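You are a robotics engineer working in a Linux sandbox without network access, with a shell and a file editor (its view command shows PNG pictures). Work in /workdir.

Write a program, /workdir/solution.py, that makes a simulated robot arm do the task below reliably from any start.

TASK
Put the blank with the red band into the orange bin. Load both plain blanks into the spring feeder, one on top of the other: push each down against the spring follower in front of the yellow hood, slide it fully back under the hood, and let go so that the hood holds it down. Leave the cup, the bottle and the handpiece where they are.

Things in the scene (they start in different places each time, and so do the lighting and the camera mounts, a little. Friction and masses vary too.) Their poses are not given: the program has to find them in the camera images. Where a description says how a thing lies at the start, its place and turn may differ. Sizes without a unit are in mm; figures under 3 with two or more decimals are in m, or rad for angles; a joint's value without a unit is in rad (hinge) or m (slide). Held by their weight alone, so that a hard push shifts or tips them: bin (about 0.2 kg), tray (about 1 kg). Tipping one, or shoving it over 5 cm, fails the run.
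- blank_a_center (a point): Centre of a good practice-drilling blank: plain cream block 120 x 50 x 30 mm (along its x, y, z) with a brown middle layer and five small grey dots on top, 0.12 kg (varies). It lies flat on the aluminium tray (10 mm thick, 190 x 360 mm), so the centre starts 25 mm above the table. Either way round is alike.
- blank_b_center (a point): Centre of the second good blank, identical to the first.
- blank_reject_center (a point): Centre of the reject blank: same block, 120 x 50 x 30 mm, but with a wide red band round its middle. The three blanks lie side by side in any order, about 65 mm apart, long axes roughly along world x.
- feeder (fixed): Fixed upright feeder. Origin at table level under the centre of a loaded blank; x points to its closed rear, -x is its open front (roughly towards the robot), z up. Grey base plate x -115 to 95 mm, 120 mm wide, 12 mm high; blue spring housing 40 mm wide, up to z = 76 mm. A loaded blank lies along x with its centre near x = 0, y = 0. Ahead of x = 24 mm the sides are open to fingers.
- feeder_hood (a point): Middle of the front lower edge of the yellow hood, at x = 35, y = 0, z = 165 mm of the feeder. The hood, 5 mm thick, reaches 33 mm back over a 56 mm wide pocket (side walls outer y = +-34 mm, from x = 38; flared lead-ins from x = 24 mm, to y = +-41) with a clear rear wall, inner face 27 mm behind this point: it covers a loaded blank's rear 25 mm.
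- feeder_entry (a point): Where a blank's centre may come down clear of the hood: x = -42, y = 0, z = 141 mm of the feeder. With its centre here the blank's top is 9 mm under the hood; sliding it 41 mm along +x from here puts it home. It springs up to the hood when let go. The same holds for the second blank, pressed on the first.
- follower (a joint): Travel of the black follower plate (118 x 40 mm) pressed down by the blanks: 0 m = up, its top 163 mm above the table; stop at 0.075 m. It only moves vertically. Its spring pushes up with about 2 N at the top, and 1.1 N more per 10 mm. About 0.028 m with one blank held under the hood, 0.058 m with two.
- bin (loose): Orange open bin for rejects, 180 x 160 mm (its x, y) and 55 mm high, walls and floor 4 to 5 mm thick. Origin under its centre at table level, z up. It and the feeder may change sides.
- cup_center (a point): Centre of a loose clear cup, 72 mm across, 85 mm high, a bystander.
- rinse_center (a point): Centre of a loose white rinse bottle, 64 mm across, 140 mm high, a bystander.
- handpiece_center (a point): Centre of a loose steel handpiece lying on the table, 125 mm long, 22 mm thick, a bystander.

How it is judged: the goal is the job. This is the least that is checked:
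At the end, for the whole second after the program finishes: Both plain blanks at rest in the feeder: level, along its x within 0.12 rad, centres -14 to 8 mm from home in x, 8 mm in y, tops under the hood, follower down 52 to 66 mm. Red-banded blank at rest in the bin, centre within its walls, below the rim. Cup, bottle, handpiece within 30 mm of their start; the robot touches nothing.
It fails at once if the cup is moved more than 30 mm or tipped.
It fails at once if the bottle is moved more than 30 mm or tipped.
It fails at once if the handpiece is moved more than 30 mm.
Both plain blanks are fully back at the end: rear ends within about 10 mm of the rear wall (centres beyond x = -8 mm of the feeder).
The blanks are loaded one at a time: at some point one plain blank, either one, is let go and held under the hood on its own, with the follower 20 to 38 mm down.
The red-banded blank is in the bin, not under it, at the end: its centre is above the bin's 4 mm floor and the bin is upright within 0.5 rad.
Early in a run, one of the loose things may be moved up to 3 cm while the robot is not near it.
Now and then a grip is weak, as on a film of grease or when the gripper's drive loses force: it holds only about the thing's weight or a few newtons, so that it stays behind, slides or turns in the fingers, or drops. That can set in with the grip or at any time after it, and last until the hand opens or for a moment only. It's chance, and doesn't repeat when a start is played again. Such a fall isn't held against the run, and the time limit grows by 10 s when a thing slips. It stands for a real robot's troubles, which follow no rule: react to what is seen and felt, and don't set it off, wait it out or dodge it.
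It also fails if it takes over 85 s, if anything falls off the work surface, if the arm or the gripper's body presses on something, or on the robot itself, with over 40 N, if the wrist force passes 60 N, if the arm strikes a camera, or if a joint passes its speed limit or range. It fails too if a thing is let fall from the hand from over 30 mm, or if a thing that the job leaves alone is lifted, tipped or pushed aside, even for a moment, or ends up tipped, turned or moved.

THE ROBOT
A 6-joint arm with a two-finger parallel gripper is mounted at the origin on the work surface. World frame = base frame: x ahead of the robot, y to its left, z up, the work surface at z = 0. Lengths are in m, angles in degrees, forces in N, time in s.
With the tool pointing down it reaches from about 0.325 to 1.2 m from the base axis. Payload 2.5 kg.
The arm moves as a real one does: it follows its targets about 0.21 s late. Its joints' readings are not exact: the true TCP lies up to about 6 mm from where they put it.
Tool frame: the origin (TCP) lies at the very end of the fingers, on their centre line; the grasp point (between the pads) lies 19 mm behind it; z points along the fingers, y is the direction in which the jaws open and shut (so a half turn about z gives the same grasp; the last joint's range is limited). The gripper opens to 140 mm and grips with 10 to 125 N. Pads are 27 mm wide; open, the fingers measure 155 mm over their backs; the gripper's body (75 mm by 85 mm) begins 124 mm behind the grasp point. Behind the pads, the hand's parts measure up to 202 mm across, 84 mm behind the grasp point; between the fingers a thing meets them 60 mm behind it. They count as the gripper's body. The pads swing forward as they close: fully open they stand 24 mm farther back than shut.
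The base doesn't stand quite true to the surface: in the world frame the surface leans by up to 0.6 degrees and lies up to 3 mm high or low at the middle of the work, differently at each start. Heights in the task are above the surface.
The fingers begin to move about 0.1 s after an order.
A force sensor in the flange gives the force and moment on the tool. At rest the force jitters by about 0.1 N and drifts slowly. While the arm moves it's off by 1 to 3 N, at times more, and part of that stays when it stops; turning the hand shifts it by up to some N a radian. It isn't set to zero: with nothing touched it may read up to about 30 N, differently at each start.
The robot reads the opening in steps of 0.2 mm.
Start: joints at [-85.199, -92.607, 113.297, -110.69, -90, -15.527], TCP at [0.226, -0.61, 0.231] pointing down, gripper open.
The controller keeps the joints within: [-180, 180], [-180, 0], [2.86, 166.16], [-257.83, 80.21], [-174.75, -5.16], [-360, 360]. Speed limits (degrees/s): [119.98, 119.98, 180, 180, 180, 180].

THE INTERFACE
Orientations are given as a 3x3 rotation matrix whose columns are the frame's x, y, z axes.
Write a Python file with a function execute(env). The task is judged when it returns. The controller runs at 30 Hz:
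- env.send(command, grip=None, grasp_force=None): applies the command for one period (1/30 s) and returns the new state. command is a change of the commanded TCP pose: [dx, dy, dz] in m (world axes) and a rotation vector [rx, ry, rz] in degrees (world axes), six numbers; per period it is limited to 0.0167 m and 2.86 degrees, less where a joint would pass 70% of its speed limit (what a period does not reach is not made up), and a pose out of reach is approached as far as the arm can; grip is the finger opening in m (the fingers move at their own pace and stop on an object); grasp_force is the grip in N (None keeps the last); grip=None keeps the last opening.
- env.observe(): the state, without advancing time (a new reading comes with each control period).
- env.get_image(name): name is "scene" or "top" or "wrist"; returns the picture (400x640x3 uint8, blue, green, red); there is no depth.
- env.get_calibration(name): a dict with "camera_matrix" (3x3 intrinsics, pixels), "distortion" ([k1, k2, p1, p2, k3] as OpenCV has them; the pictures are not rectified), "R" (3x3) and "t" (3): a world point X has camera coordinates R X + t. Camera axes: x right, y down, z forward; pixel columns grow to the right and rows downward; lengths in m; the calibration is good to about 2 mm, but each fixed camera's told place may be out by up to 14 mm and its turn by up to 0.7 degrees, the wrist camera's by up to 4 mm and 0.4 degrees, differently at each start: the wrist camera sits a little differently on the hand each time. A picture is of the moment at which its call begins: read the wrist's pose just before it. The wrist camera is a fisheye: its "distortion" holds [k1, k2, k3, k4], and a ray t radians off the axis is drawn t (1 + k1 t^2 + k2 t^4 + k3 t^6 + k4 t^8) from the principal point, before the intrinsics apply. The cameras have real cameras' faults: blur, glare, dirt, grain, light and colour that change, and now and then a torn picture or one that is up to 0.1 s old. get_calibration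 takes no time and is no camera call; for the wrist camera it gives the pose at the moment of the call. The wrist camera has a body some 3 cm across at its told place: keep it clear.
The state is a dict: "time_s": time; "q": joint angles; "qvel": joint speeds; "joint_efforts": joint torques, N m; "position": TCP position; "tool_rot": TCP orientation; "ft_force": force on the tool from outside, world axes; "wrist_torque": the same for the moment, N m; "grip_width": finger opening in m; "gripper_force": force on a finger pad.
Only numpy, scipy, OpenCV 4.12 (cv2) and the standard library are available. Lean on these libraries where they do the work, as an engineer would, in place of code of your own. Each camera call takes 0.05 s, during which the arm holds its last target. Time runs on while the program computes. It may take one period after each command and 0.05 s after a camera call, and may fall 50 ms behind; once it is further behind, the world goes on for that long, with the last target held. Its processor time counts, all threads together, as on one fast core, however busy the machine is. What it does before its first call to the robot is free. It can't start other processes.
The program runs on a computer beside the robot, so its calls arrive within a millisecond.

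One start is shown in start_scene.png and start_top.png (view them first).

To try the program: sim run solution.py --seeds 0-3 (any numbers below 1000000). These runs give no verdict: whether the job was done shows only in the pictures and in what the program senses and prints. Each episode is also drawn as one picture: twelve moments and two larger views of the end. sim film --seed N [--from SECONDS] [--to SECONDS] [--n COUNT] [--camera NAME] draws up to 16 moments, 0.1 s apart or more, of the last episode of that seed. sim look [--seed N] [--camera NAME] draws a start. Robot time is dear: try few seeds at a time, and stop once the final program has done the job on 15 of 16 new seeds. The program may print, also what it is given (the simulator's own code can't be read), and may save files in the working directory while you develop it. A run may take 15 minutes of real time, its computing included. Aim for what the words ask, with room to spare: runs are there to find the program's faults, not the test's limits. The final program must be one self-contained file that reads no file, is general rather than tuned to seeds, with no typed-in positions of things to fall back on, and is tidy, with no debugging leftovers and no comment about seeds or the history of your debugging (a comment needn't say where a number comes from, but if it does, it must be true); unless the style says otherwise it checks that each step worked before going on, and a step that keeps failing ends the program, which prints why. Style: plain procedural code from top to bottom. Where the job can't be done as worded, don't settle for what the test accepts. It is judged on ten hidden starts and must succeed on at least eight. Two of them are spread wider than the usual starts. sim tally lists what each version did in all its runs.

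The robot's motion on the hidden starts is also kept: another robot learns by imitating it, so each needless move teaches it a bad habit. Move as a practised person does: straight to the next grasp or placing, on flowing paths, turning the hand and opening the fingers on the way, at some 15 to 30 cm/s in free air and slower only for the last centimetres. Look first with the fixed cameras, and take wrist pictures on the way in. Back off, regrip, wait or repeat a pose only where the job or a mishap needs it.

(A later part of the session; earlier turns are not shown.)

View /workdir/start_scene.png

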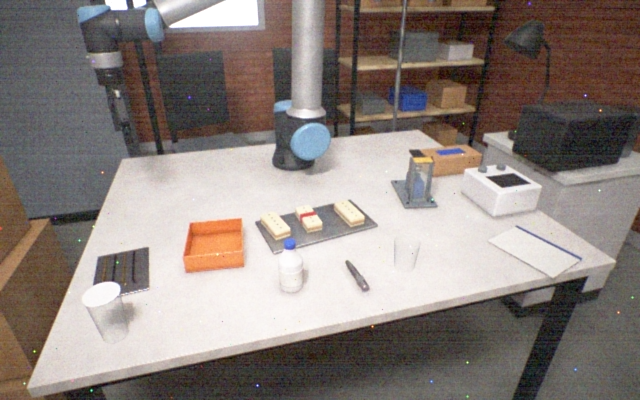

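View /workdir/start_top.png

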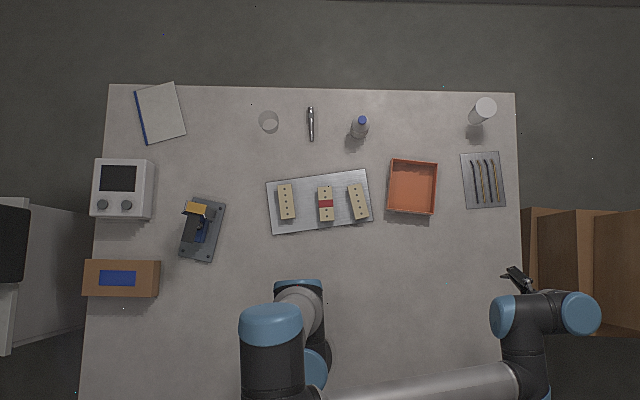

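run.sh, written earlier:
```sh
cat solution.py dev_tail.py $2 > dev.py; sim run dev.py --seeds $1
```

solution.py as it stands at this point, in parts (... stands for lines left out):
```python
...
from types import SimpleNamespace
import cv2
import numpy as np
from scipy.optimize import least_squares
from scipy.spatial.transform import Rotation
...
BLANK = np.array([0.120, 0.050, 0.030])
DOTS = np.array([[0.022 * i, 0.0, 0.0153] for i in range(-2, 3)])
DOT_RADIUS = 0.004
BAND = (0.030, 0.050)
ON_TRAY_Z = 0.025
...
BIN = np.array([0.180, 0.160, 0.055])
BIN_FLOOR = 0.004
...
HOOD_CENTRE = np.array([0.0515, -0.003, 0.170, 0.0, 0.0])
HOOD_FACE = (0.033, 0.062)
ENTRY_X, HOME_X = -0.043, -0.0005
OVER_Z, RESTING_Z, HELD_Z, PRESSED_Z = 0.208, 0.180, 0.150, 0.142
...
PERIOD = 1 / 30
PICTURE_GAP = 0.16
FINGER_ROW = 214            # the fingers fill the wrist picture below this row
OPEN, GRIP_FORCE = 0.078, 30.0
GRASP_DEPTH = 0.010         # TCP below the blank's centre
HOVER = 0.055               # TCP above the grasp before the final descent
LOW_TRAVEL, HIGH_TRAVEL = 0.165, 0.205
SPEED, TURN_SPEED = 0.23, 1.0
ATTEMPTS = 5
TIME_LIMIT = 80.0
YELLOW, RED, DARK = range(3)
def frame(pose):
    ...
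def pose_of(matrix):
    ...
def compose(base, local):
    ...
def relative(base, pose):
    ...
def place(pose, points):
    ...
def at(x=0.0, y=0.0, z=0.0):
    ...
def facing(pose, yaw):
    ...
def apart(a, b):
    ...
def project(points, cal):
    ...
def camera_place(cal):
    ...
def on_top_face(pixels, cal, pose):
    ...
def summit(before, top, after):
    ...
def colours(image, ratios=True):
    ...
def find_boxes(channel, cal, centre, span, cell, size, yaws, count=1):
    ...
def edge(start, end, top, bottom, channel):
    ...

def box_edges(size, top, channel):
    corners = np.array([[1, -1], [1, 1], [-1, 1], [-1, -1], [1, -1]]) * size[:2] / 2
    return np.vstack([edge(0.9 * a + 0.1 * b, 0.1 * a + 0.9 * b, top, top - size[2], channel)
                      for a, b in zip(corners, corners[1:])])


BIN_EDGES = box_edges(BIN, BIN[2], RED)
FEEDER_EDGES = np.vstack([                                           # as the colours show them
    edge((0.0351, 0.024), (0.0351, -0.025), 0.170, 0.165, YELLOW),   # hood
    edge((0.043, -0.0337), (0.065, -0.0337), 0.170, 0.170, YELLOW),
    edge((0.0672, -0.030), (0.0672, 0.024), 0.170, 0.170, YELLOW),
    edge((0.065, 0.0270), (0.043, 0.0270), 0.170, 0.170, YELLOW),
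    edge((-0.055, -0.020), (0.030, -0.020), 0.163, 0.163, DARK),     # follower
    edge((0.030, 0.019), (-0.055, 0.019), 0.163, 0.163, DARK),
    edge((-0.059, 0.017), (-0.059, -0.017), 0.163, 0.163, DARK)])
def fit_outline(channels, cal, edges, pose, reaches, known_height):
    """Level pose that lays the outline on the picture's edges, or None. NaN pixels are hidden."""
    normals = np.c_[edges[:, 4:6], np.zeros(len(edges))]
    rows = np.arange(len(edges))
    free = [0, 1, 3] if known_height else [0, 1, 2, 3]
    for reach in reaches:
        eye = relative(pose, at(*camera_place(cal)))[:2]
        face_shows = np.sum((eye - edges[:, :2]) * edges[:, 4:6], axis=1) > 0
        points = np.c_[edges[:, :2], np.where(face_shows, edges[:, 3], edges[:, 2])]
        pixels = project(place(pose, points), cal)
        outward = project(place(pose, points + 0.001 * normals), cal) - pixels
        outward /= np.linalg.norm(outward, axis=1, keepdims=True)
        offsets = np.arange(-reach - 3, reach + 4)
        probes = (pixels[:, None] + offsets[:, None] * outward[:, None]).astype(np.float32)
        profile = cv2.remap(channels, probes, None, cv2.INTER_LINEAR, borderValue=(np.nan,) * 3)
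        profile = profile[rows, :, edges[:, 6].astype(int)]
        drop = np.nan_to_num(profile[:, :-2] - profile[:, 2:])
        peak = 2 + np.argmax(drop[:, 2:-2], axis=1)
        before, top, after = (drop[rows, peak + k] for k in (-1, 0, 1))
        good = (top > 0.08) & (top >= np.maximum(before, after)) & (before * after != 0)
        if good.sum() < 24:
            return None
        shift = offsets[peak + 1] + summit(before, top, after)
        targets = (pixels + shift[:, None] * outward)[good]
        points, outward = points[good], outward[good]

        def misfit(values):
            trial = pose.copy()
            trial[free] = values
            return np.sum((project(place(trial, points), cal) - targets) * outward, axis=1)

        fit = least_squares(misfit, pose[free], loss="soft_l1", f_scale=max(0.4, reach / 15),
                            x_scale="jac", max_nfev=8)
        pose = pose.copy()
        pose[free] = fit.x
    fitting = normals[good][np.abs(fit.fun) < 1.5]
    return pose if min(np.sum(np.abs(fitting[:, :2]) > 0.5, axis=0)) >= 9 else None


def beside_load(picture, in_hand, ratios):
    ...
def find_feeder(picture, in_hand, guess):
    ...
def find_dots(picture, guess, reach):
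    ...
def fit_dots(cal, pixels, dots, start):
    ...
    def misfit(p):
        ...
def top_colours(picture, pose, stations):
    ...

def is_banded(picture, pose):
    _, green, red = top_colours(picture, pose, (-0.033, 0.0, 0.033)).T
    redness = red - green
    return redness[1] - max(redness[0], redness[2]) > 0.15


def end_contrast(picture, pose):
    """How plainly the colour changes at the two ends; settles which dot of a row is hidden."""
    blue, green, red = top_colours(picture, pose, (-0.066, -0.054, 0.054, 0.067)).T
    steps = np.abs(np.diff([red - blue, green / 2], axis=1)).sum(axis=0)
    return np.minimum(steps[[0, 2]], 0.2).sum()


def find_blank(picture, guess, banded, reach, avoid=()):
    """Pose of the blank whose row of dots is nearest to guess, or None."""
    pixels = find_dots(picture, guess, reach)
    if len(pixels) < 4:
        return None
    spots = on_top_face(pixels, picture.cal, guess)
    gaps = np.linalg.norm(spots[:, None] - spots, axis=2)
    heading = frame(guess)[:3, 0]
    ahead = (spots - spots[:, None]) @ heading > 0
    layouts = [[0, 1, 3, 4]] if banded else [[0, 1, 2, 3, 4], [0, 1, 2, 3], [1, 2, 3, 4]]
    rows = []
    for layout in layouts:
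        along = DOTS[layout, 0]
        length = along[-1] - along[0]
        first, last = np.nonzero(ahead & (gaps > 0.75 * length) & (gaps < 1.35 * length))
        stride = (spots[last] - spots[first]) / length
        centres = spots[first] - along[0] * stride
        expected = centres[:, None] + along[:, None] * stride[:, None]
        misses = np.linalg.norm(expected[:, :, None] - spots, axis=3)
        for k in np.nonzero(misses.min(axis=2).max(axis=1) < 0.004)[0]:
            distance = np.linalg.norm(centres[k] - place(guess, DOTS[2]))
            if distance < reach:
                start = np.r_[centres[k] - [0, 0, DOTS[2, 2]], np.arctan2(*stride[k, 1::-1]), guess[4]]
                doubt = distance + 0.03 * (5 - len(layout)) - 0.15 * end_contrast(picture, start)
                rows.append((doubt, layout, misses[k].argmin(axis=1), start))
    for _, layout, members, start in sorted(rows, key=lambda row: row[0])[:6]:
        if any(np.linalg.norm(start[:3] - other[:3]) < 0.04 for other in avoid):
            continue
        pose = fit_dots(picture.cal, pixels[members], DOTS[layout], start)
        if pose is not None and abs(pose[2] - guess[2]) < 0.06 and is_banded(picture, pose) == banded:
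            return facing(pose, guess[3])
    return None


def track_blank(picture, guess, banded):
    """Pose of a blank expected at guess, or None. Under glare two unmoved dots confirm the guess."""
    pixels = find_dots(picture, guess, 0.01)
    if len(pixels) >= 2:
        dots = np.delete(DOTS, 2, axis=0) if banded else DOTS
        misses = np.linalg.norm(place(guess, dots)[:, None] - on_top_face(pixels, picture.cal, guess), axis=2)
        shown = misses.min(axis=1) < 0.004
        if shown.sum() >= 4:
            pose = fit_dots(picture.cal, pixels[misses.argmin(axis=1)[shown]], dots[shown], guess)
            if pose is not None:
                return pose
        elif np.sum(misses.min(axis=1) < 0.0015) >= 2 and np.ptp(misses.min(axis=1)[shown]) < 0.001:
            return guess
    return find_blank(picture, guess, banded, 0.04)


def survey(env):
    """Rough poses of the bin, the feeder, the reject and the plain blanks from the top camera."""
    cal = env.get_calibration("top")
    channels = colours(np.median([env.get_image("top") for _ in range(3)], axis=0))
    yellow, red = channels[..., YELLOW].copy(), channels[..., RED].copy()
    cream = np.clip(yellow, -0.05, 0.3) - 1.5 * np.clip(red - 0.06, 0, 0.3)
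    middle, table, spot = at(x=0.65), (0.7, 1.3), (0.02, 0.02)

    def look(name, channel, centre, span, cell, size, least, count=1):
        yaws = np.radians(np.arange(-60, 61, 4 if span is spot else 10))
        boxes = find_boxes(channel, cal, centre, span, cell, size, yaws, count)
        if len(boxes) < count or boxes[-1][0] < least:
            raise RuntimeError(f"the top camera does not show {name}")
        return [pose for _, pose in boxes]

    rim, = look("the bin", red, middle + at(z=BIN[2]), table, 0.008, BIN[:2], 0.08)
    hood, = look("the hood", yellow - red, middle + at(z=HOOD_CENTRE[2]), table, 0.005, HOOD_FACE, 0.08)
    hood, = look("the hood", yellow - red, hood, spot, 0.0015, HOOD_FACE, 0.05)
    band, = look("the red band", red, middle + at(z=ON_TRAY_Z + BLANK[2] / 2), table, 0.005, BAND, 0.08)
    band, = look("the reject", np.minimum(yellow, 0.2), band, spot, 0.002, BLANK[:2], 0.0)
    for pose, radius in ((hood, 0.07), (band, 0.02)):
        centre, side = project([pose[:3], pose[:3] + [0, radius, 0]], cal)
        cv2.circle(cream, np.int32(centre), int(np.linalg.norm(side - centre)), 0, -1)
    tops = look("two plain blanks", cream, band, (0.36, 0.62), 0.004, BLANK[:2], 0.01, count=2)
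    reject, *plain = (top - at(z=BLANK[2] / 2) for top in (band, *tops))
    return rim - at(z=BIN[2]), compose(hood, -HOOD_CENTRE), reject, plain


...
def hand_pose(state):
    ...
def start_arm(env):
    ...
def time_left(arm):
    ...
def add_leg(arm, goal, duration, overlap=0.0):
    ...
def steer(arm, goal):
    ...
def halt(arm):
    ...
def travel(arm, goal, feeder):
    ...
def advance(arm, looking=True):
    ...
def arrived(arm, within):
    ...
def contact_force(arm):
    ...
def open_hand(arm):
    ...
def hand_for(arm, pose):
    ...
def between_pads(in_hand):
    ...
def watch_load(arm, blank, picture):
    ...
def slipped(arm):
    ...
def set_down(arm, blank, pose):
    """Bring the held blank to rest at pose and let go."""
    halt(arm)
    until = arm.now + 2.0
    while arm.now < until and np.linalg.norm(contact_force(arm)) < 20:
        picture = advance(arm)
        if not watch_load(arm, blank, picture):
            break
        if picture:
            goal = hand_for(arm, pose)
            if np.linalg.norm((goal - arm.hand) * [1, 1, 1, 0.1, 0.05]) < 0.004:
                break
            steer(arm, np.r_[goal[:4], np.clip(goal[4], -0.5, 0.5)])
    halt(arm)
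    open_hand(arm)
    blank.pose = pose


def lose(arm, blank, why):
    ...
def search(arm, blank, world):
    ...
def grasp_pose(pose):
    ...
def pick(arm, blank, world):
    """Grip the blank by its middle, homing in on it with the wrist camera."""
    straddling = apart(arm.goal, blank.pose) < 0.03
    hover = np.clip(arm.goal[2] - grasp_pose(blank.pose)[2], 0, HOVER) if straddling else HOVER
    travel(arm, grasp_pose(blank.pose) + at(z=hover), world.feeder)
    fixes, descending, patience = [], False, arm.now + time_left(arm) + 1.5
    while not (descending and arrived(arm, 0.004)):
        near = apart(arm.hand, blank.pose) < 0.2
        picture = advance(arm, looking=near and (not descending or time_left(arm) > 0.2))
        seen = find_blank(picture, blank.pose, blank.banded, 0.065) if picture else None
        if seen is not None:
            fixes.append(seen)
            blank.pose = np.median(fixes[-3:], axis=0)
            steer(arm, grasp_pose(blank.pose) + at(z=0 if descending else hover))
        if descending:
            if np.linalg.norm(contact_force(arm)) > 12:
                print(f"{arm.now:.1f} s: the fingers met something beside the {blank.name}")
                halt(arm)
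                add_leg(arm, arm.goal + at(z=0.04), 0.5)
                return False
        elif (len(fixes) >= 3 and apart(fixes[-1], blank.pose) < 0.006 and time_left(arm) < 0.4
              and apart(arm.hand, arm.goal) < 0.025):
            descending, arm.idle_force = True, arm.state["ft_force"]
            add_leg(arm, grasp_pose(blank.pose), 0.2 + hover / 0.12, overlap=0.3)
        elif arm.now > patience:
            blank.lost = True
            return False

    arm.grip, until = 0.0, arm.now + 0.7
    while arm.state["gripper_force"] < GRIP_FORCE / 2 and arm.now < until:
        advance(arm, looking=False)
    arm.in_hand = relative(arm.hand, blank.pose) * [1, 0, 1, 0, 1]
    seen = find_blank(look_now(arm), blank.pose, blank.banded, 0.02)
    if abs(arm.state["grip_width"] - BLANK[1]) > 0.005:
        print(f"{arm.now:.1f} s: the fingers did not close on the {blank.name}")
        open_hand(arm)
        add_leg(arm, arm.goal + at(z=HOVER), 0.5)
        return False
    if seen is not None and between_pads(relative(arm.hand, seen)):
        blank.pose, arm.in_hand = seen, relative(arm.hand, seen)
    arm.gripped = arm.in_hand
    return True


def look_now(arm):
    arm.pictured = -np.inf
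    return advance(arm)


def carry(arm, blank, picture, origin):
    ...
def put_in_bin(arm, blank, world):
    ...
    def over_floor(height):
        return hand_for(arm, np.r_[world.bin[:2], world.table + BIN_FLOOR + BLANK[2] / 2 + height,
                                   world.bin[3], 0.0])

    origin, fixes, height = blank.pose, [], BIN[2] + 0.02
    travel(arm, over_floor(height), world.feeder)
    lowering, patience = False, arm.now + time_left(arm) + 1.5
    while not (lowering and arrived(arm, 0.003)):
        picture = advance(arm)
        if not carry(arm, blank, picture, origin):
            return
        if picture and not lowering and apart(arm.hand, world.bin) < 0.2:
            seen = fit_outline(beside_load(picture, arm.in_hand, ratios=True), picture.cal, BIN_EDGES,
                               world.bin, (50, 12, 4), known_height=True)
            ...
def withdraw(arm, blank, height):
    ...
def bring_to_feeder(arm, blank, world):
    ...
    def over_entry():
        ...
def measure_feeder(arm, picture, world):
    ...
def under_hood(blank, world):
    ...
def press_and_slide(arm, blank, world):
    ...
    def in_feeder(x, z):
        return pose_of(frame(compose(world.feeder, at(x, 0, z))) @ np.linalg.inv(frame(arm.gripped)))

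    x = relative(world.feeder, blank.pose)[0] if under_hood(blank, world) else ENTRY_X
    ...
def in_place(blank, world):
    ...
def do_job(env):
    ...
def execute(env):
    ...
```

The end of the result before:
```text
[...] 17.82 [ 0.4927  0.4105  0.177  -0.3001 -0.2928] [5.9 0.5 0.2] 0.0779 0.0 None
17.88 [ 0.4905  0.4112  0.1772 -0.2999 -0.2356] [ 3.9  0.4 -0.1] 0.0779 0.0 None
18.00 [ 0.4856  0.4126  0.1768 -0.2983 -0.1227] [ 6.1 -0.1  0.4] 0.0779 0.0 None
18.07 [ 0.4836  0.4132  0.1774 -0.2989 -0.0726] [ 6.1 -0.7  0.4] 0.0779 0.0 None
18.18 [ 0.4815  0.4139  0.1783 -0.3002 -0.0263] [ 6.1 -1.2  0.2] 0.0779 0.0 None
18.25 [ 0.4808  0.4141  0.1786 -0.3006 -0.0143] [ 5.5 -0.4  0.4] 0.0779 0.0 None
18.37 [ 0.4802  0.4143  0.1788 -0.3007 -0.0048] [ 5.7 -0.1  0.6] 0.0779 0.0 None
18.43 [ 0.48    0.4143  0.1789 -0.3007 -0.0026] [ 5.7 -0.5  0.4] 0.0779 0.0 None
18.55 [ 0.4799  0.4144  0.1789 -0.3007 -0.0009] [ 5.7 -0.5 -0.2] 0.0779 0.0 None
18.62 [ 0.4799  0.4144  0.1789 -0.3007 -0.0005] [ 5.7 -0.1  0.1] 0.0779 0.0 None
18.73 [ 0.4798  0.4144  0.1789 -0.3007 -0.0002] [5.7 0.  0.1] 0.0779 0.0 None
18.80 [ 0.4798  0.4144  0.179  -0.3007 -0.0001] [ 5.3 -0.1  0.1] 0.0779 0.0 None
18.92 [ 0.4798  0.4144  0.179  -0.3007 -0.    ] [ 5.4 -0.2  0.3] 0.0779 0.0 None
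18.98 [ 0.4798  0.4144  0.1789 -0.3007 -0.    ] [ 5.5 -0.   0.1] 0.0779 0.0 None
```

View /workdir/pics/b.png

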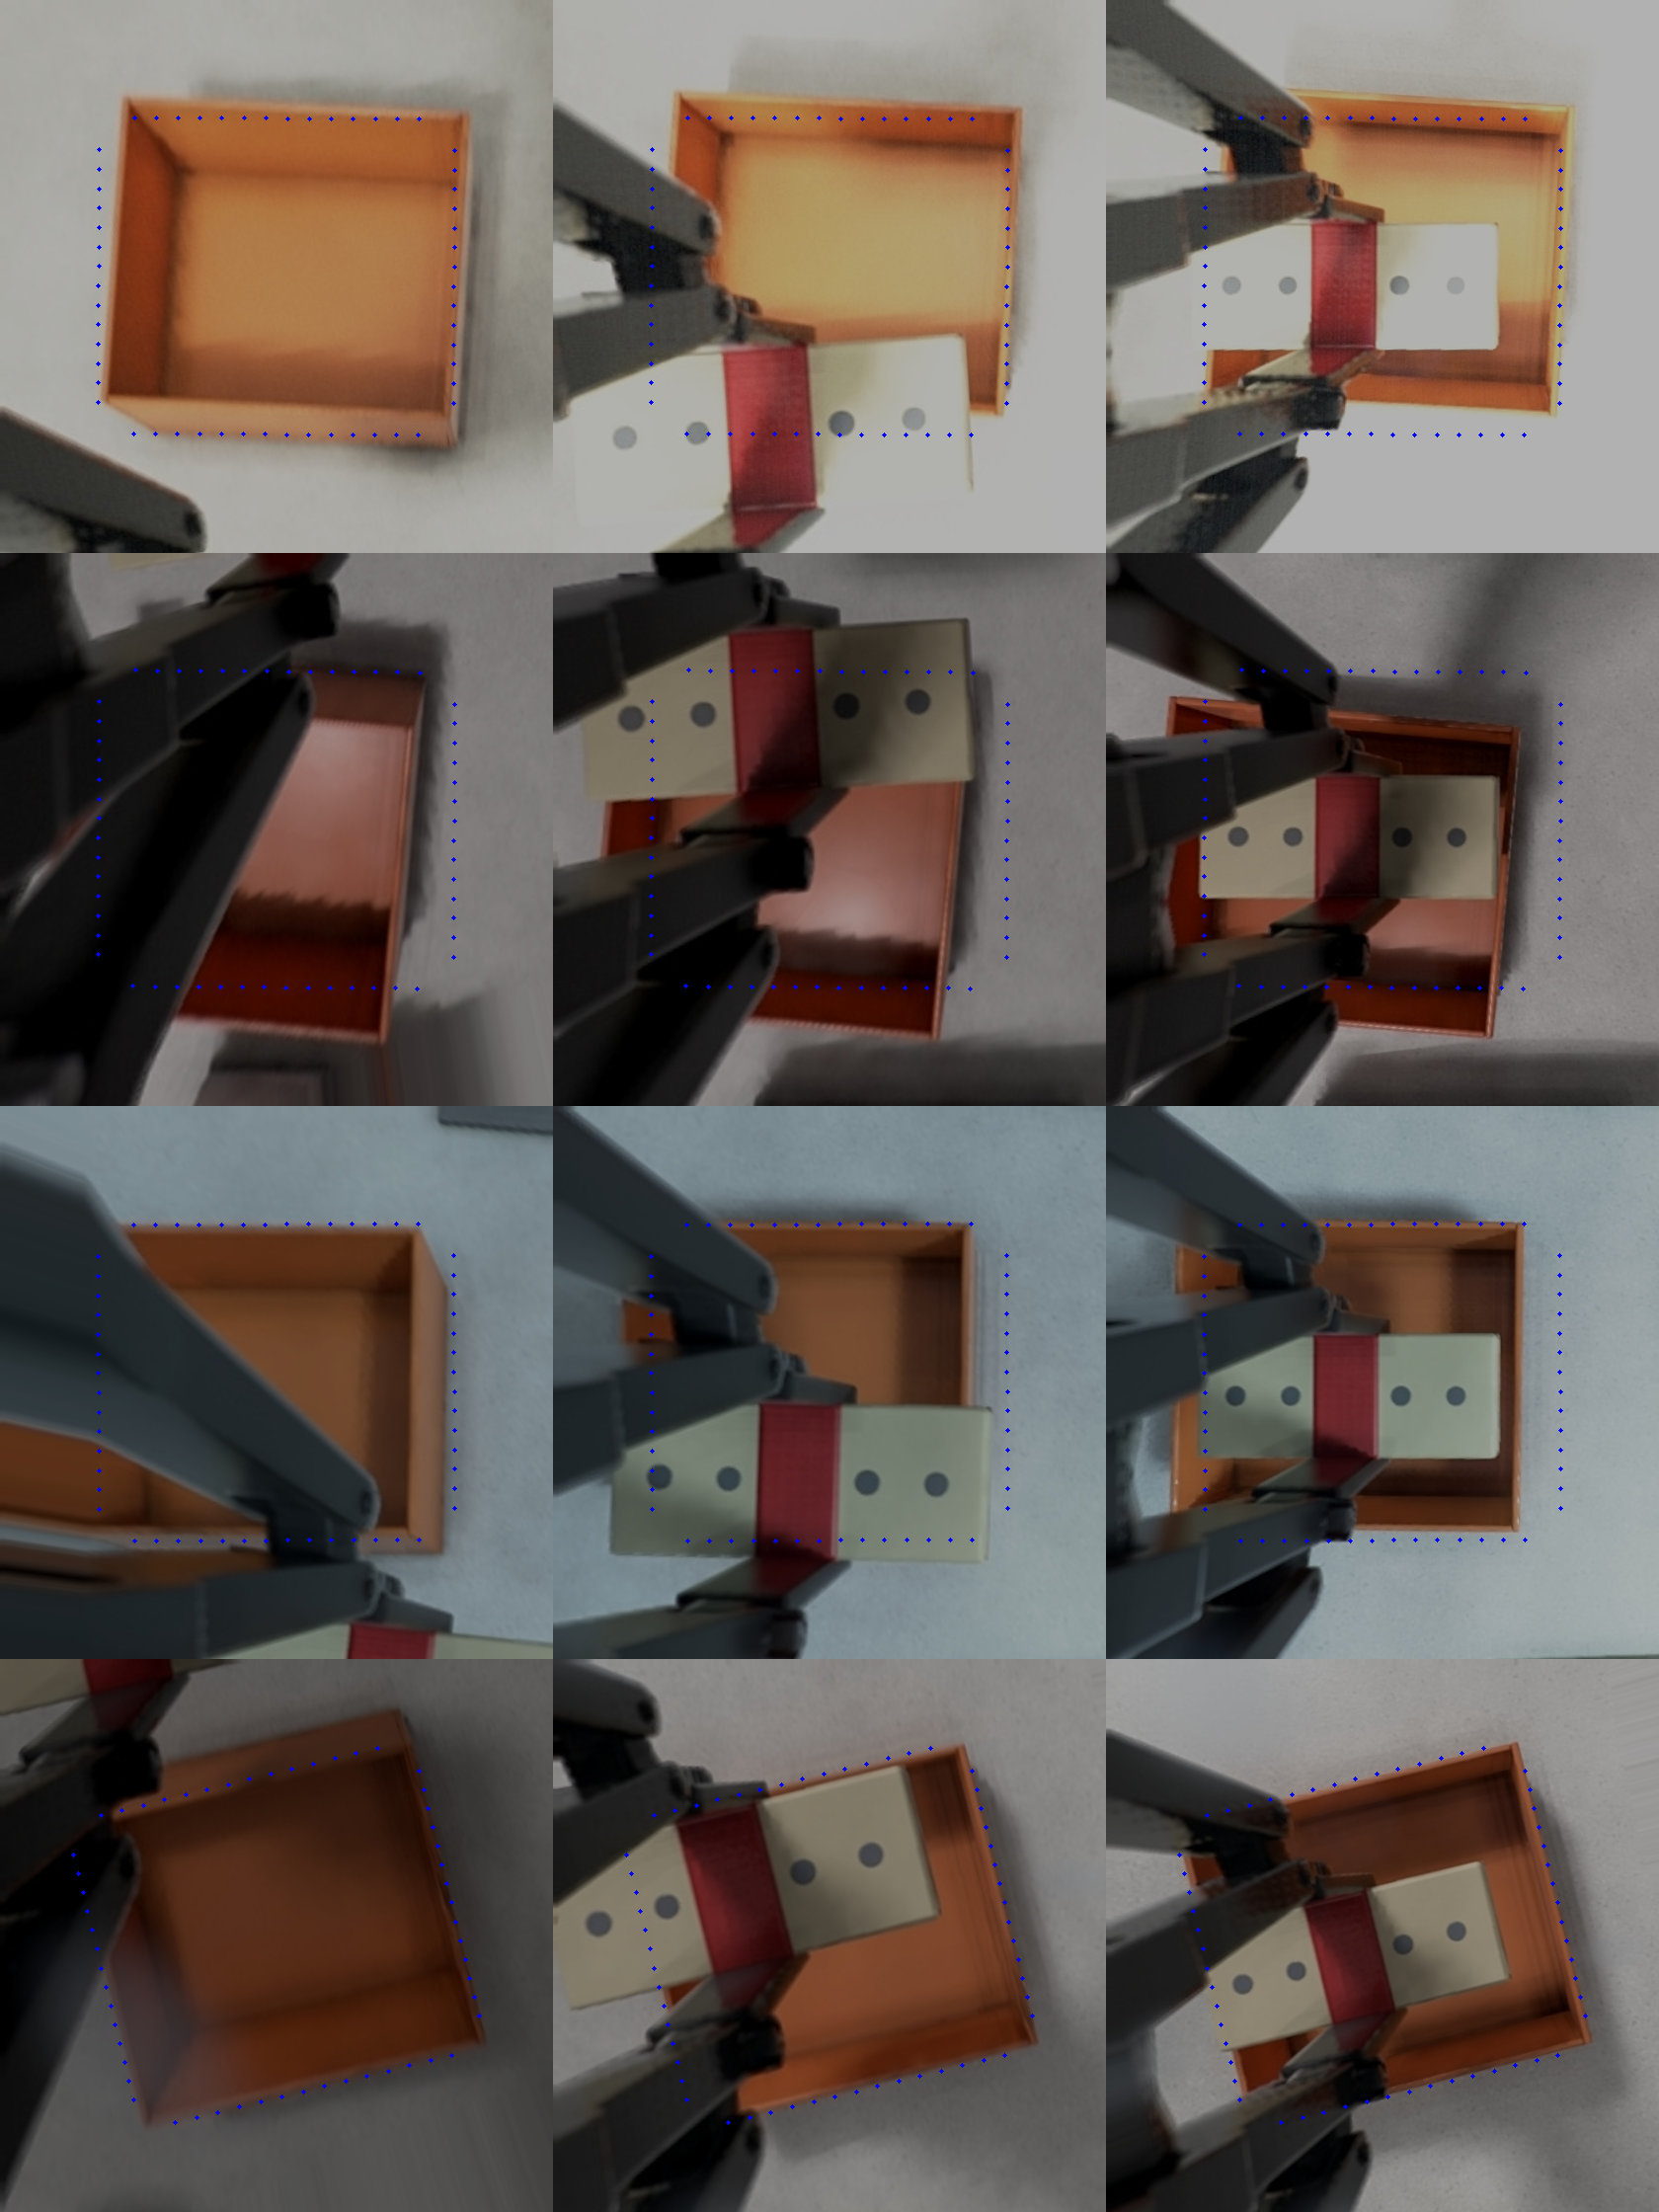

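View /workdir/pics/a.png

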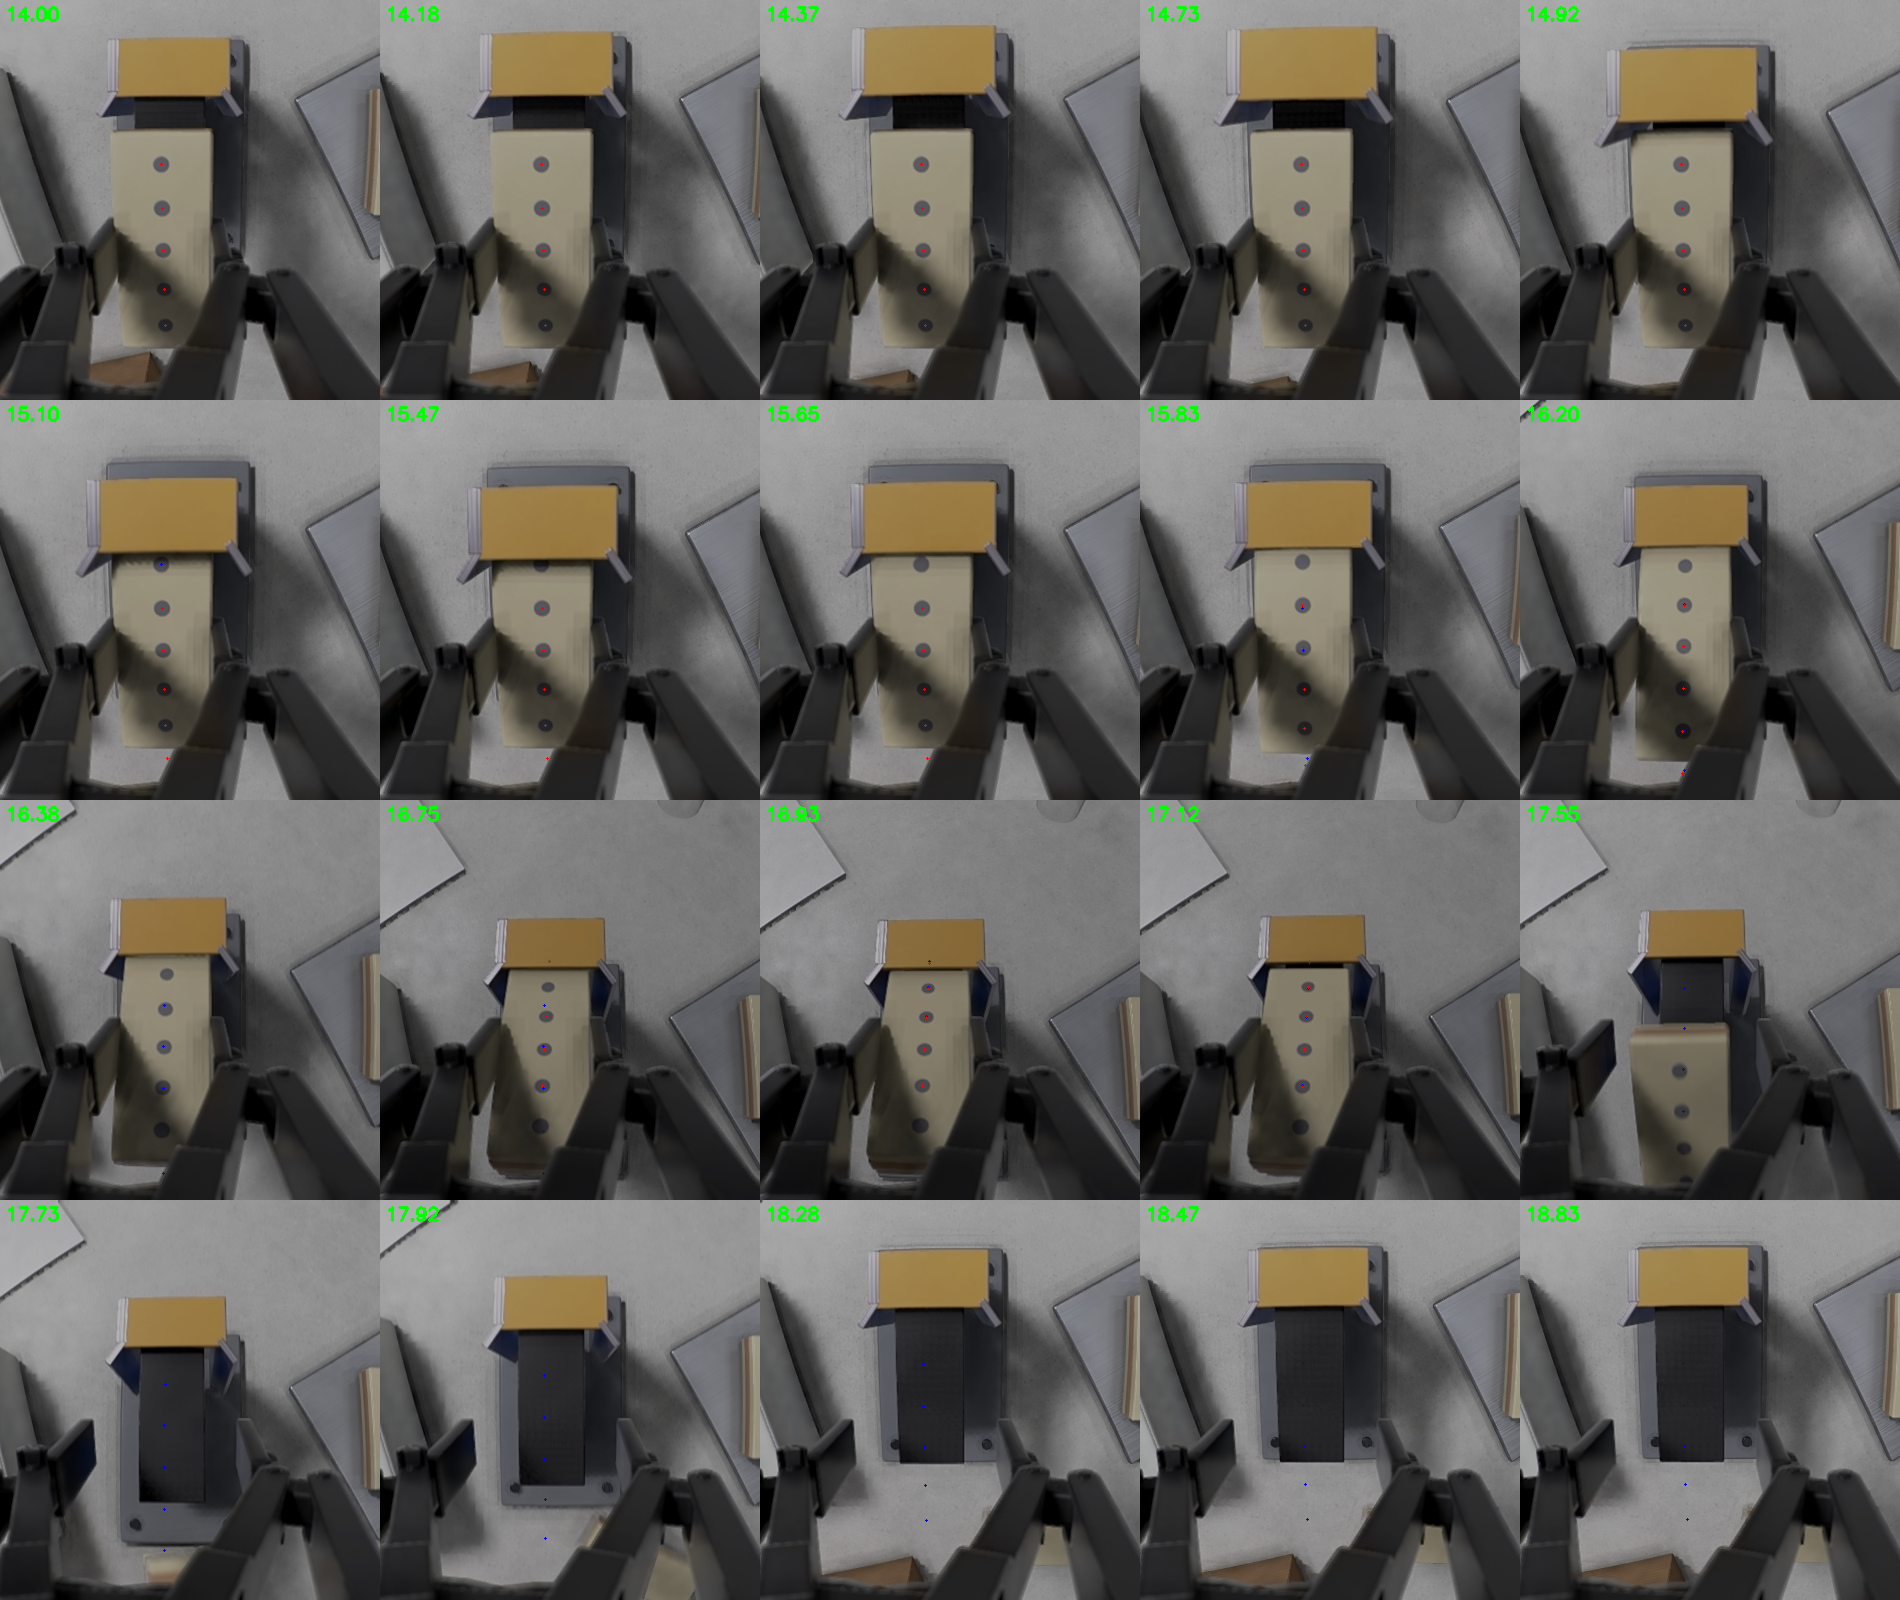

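```bash
cd /workdir; python3 - <<'E'
exec(open('ed.py').read())
rep("box_edges(BIN, BIN[2], RED)","box_edges(BIN - [0.004, 0.004, 0], BIN[2], RED)")
rep("np.abs(fit.fun) < 1.5]","np.abs(fit.fun) < reaches[-1] / 2]")
rep("(50, 12, 4)","(50, 20, 10)")
between("def end_contrast","def find_blank",'''def end_contrast(picture, pose):
    """How plainly the cream stops at the two ends; settles which dot of a short row is hidden."""
    blue, _, red = top_colours(picture, pose, (-0.054, 0.054, -0.067, 0.067)).T
    inner, outer = (red - blue).reshape(2, 2)
    return np.clip(inner - outer, -0.15, 0.15).sum()


''')
rep("- 0.15 * end_contrast","- 2.5 * reach * end_contrast")
between("def track_blank","def survey",'''def track_blank(picture, guess, banded):
    """Pose of a blank expected at guess, or None. Under glare two unmoved dots confirm the guess."""
    pixels = find_dots(picture, guess, 0.01)
    if len(pixels) >= 2:
        spots = on_top_face(pixels, picture.cal, guess)
        misses = np.linalg.norm(place(guess, DOTS)[:, None] - spots, axis=2).min(axis=1)
        if np.sum(misses < 0.0005) >= max(2, np.sum(misses < 0.005) - 1):
            return guess
    return find_blank(picture, guess, banded, 0.04)


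''')
between("    arm.in_hand = relative(arm.hand, blank.pose) *","def look_now",'''    if abs(arm.state["grip_width"] - BLANK[1]) > 0.005:
        print(f"{arm.now:.1f} s: the fingers did not close on the {blank.name}")
        open_hand(arm)
        add_leg(arm, arm.goal + at(z=HOVER), 0.5)
        return False
    arm.in_hand = relative(arm.hand, blank.pose) * [1, 0, 1, 0, 1]
    for _ in range(3):
        seen = find_blank(look_now(arm), blank.pose, blank.banded, 0.02)
        if seen is not None and between_pads(relative(arm.hand, seen)):
            blank.pose, arm.in_hand = seen, relative(arm.hand, seen)
            break
    arm.gripped = arm.in_hand
    return True


''')
rep("    while arm.now < until and np.linalg.norm(contact_force(arm)) < 20:","    while arm.now < until and np.linalg.norm(contact_force(arm)) < 20 and contact_force(arm)[2] > -10:")
rep("""        return pose_of(frame(compose(world.feeder, at(x, 0, z))) @ np.linalg.inv(frame(arm.gripped)))

""","""        return hand_for(arm, compose(world.feeder, at(x, 0, z)))

    arm.gripped = arm.in_hand
""")
save()
E
sh run.sh 0,3,5,7,8,10-16
```

```text
seed 0: ran (27.49 s, 0.16 s of it while the program computed)
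  peaks (forces smoothed over 0.04 s; joint_speed as a share of its limit): {'wrist_N': 11.02, 'joint_speed': 0.36}
  printed:
    9.4 s: the reject is in place
       seated mm [ -0.5  -0.  150.    0.   -0. ] grip [ 0.2 -0.8  9.   1.8  0.6] feeder [ 0.5245  0.3787  0.0039 -0.2769  0.    ] table 0.0033 6
    17.9 s: the first blank is in place
       seated mm [ -0.5  -0.  150.    0.   -0. ] grip [ 0.2 -0.8  9.5  1.7  0.6] feeder [ 0.5245  0.3787  0.0039 -0.2769  0.    ] table 0.0033 6
    25.3 s: the second blank is in place
       key 16740_6001 held misses 0 / 71
seed 3: ran (25.47 s, 0.17 s of it while the program computed)
  peaks (forces smoothed over 0.04 s; joint_speed as a share of its limit): {'wrist_N': 13.88, 'joint_speed': 0.32}
  printed:
    7.7 s: the reject is in place
       seated mm [ -0.5   0.  150.    0.   -0. ] grip [ 0.1  0.4  9.  -1.9  0. ] feeder [ 0.5164  0.403  -0.0022 -0.2999  0.    ] table -0.0037 8
    16.2 s: the first blank is in place
       seated mm [ -0.5   0.  150.    0.   -0. ] grip [0.4 0.3 8.6 2.6 0. ] feeder [ 0.5164  0.403  -0.0022 -0.2999  0.    ] table -0.0037 8
    23.3 s: the second blank is in place
       key 16922_5747 held misses 15 / 67
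seed 5: ran (9.79 s, 0.09 s of it while the program computed)
  peaks (forces smoothed over 0.04 s; joint_speed as a share of its limit): {'wrist_N': 9.19, 'joint_speed': 0.33}
  printed:
    Stopped: the wrist camera does not show the bin
       key 16788_5915 held misses 0 / 19
seed 7: ran (26.9 s, 0.17 s of it while the program computed)
  peaks (forces smoothed over 0.04 s; joint_speed as a share of its limit): {'wrist_N': 12.26, 'joint_speed': 0.38}
  printed:
    7.8 s: the reject is in place
       seated mm [ -0.5   0.  150.    0.   -0. ] grip [-0.2  1.3  8.9  5.5  0.3] feeder [ 0.4604  0.425   0.0023 -0.1981  0.    ] table -0.0006 9
    16.7 s: the first blank is in place
       seated mm [ -0.5   0.  150.    0.   -0. ] grip [0.3 1.2 8.8 4.4 0.6] feeder [ 0.4604  0.425   0.0023 -0.1981  0.    ] table -0.0006 9
    24.7 s: the second blank is in place
       key 16471_6077 held misses 0 / 71
seed 8: ran (25.74 s, 0.14 s of it while the program computed)
  peaks (forces smoothed over 0.04 s; joint_speed as a share of its limit): {'wrist_N': 12.46, 'joint_speed': 0.35}
  printed:
    7.8 s: the reject is in place
       seated mm [ -0.6  -0.5 149.8   1.8  -0. ] grip [ 0.4  1.4  9.  -4.8  0.6] feeder [ 0.5354 -0.336  -0.0012  0.2434  0.    ] table -0.0011 8
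    16.1 s: the first blank is in place
       seated mm [ -0.5  -0.  150.    0.   -0. ] grip [ 0.4  1.5  9.3 -3.6  0.6] feeder [ 0.5354 -0.336  -0.0012  0.2434  0.    ] table -0.0011 8
    23.6 s: the second blank is in place
       key 16881_5993 held misses 0 / 70
seed 10: ran (26.37 s, 0.15 s of it while the program computed)
  peaks (forces smoothed over 0.04 s; joint_speed as a share of its limit): {'wrist_N': 11.6, 'joint_speed': 0.34}
  printed:
    7.9 s: the reject is in place
       seated mm [ -0.7  -0.6 149.7   2.9  -0. ] grip [0.3 2.8 8.7 1.4 0.6] feeder [ 0.5999 -0.3337 -0.0035  0.217   0.    ] table -0.0019 8
    16.0 s: the first blank is in place
       seated mm [ -0.8  -0.9 149.8   3.4  -0. ] grip [0.4 2.9 9.2 1.8 0.6] feeder [ 0.5999 -0.3337 -0.0035  0.217   0.    ] table -0.0019 8
    24.2 s: the second blank is in place
       key 16745_5975 held misses 0 / 71
seed 11: ran (25.57 s, 0.13 s of it while the program computed)
  peaks (forces smoothed over 0.04 s; joint_speed as a share of its limit): {'wrist_N': 11.44, 'joint_speed': 0.4}
  printed:
    7.8 s: the reject is in place
       seated mm [ -0.9   0.3 150.1   1.3  -0. ] grip [ 0.  -1.1  9.5 -0.1  0.6] feeder [ 0.5639  0.3454 -0.0081 -0.1755  0.    ] table -0.0077 8
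    16.1 s: the first blank is in place
       seated mm [ -0.5   0.  150.    0.   -0. ] grip [-0.  -1.2  9.2 -0.4  0.5] feeder [ 0.5639  0.3454 -0.0081 -0.1755  0.    ] table -0.0077 8
    23.4 s: the second blank is in place
       key 16950_5630 held misses 0 / 66
seed 12: ran (26.97 s, 0.14 s of it while the program computed)
  peaks (forces smoothed over 0.04 s; joint_speed as a share of its limit): {'wrist_N': 12.13, 'joint_speed': 0.32}
  printed:
    8.1 s: the reject is in place
    11.2 s: the first blank slipped as it was lifted
       seated mm [ -0.5  -0.  150.   -0.   -0. ] grip [ 0.   0.9  7.4 -0.1  0.6] feeder [ 0.5786  0.3657 -0.0012  0.0973  0.    ] table 0.0006 7
    17.9 s: the first blank is in place
       seated mm [ -0.5  -0.  150.   -0.   -0. ] grip [ 0.3  0.8  9.2 -2.2  0.6] feeder [ 0.5786  0.3657 -0.0012  0.0973  0.    ] table 0.0006 7
    24.8 s: the second blank is in place
       key 16530_5871 held misses 0 / 67
seed 13: ran (25.37 s, 0.14 s of it while the program computed)
  peaks (forces smoothed over 0.04 s; joint_speed as a share of its limit): {'wrist_N': 14.03, 'joint_speed': 0.32}
  printed:
    8.0 s: the reject is in place
       seated mm [ -0.3  -0.5 149.4  -0.2  -0. ] grip [-0.3 -1.9  9.8 -1.1  0.4] feeder [ 0.5166 -0.378  -0.0005  0.1665  0.    ] table 0.0003 8
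    16.3 s: the first blank is in place
       seated mm [ -0.7  -0.5 149.2   1.   -0. ] grip [-0.6 -2.   8.6 -1.6  0.5] feeder [ 0.5166 -0.378  -0.0005  0.1665  0.    ] table 0.0003 8
    23.2 s: the second blank is in place
       key 16877_6064 held misses 0 / 62
seed 14: ran (27.66 s, 0.17 s of it while the program computed)
  peaks (forces smoothed over 0.04 s; joint_speed as a share of its limit): {'wrist_N': 10.74, 'joint_speed': 0.37}
  printed:
    8.0 s: the reject is in place
       seated mm [ -0.8  -0.3 147.4  -0.5  -0. ] grip [-0.  -0.5  9.4  2.5  0.5] feeder [ 0.5232 -0.4333  0.0013  0.2357  0.    ] table -0.0024 8
    16.6 s: the first blank is in place
       seated mm [ -0.8  -0.5 147.3   1.1  -0. ] grip [-0.6 -0.4  8.4  0.3  0.3] feeder [ 0.5232 -0.4333  0.0013  0.2357  0.    ] table -0.0024 8
    25.5 s: the second blank is in place
       key 16559_6126 held misses 0 / 75
seed 15: ran (25.52 s, 0.17 s of it while the program computed)
  peaks (forces smoothed over 0.04 s; joint_speed as a share of its limit): {'wrist_N': 13.9, 'joint_speed': 0.31}
  printed:
    7.8 s: the reject is in place
       seated mm [ -0.5  -0.6 151.1   0.8  -0. ] grip [ 0.4  4.   9.  -3.9  0.6] feeder [ 0.5497 -0.4081 -0.006   0.2431  0.    ] table -0.0015 8
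    16.6 s: the first blank is in place
       seated mm [ -1.   -0.7 151.1   2.5  -0. ] grip [ 0.7  4.   9.2 -1.1  0.6] feeder [ 0.5497 -0.4081 -0.006   0.2431  0.    ] table -0.0015 8
    23.3 s: the second blank is in place
       key 16788_6109 held misses 0 / 61
seed 16: ran (26.3 s, 0.15 s of it while the program computed)
  peaks (forces smoothed over 0.04 s; joint_speed as a share of its limit): {'wrist_N': 10.3, 'joint_speed': 0.36}
  printed:
    8.0 s: the reject is in place
       seated mm [ -0.8   0.6 148.4  -0.3  -0. ] grip [ 0.4  0.8  9.2 -4.4  0.6] feeder [ 0.5592 -0.3527  0.005   0.2738  0.    ] table 0.0024 8
    16.5 s: the first blank is in place
       seated mm [ -0.7   0.4 148.5  -1.1  -0. ] grip [ 0.2  0.9  9.1 -2.3  0.6] feeder [ 0.5592 -0.3527  0.005   0.2738  0.    ] table 0.0024 8
    24.1 s: the second blank is in place
       key 16484_6034 held misses 0 / 71
seed 0 drawn, picture: /workdir/pics/film_45_0.png
seed 3 drawn, picture: /workdir/pics/film_45_3.png
seed 5 drawn, picture: /workdir/pics/film_45_5.png
seed 7 drawn, picture: /workdir/pics/film_45_7.png
seed 8 drawn, picture: /workdir/pics/film_45_8.png
seed 10 drawn, picture: /workdir/pics/film_45_10.png
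seed 11 drawn, picture: /workdir/pics/film_45_11.png
seed 12 drawn, picture: /workdir/pics/film_45_12.png
seed 13 drawn, picture: /workdir/pics/film_45_13.png
seed 14 drawn, picture: /workdir/pics/film_45_14.png
seed 15 drawn, picture: /workdir/pics/film_45_15.png
seed 16 drawn, picture: /workdir/pics/film_45_16.png
12 run
```

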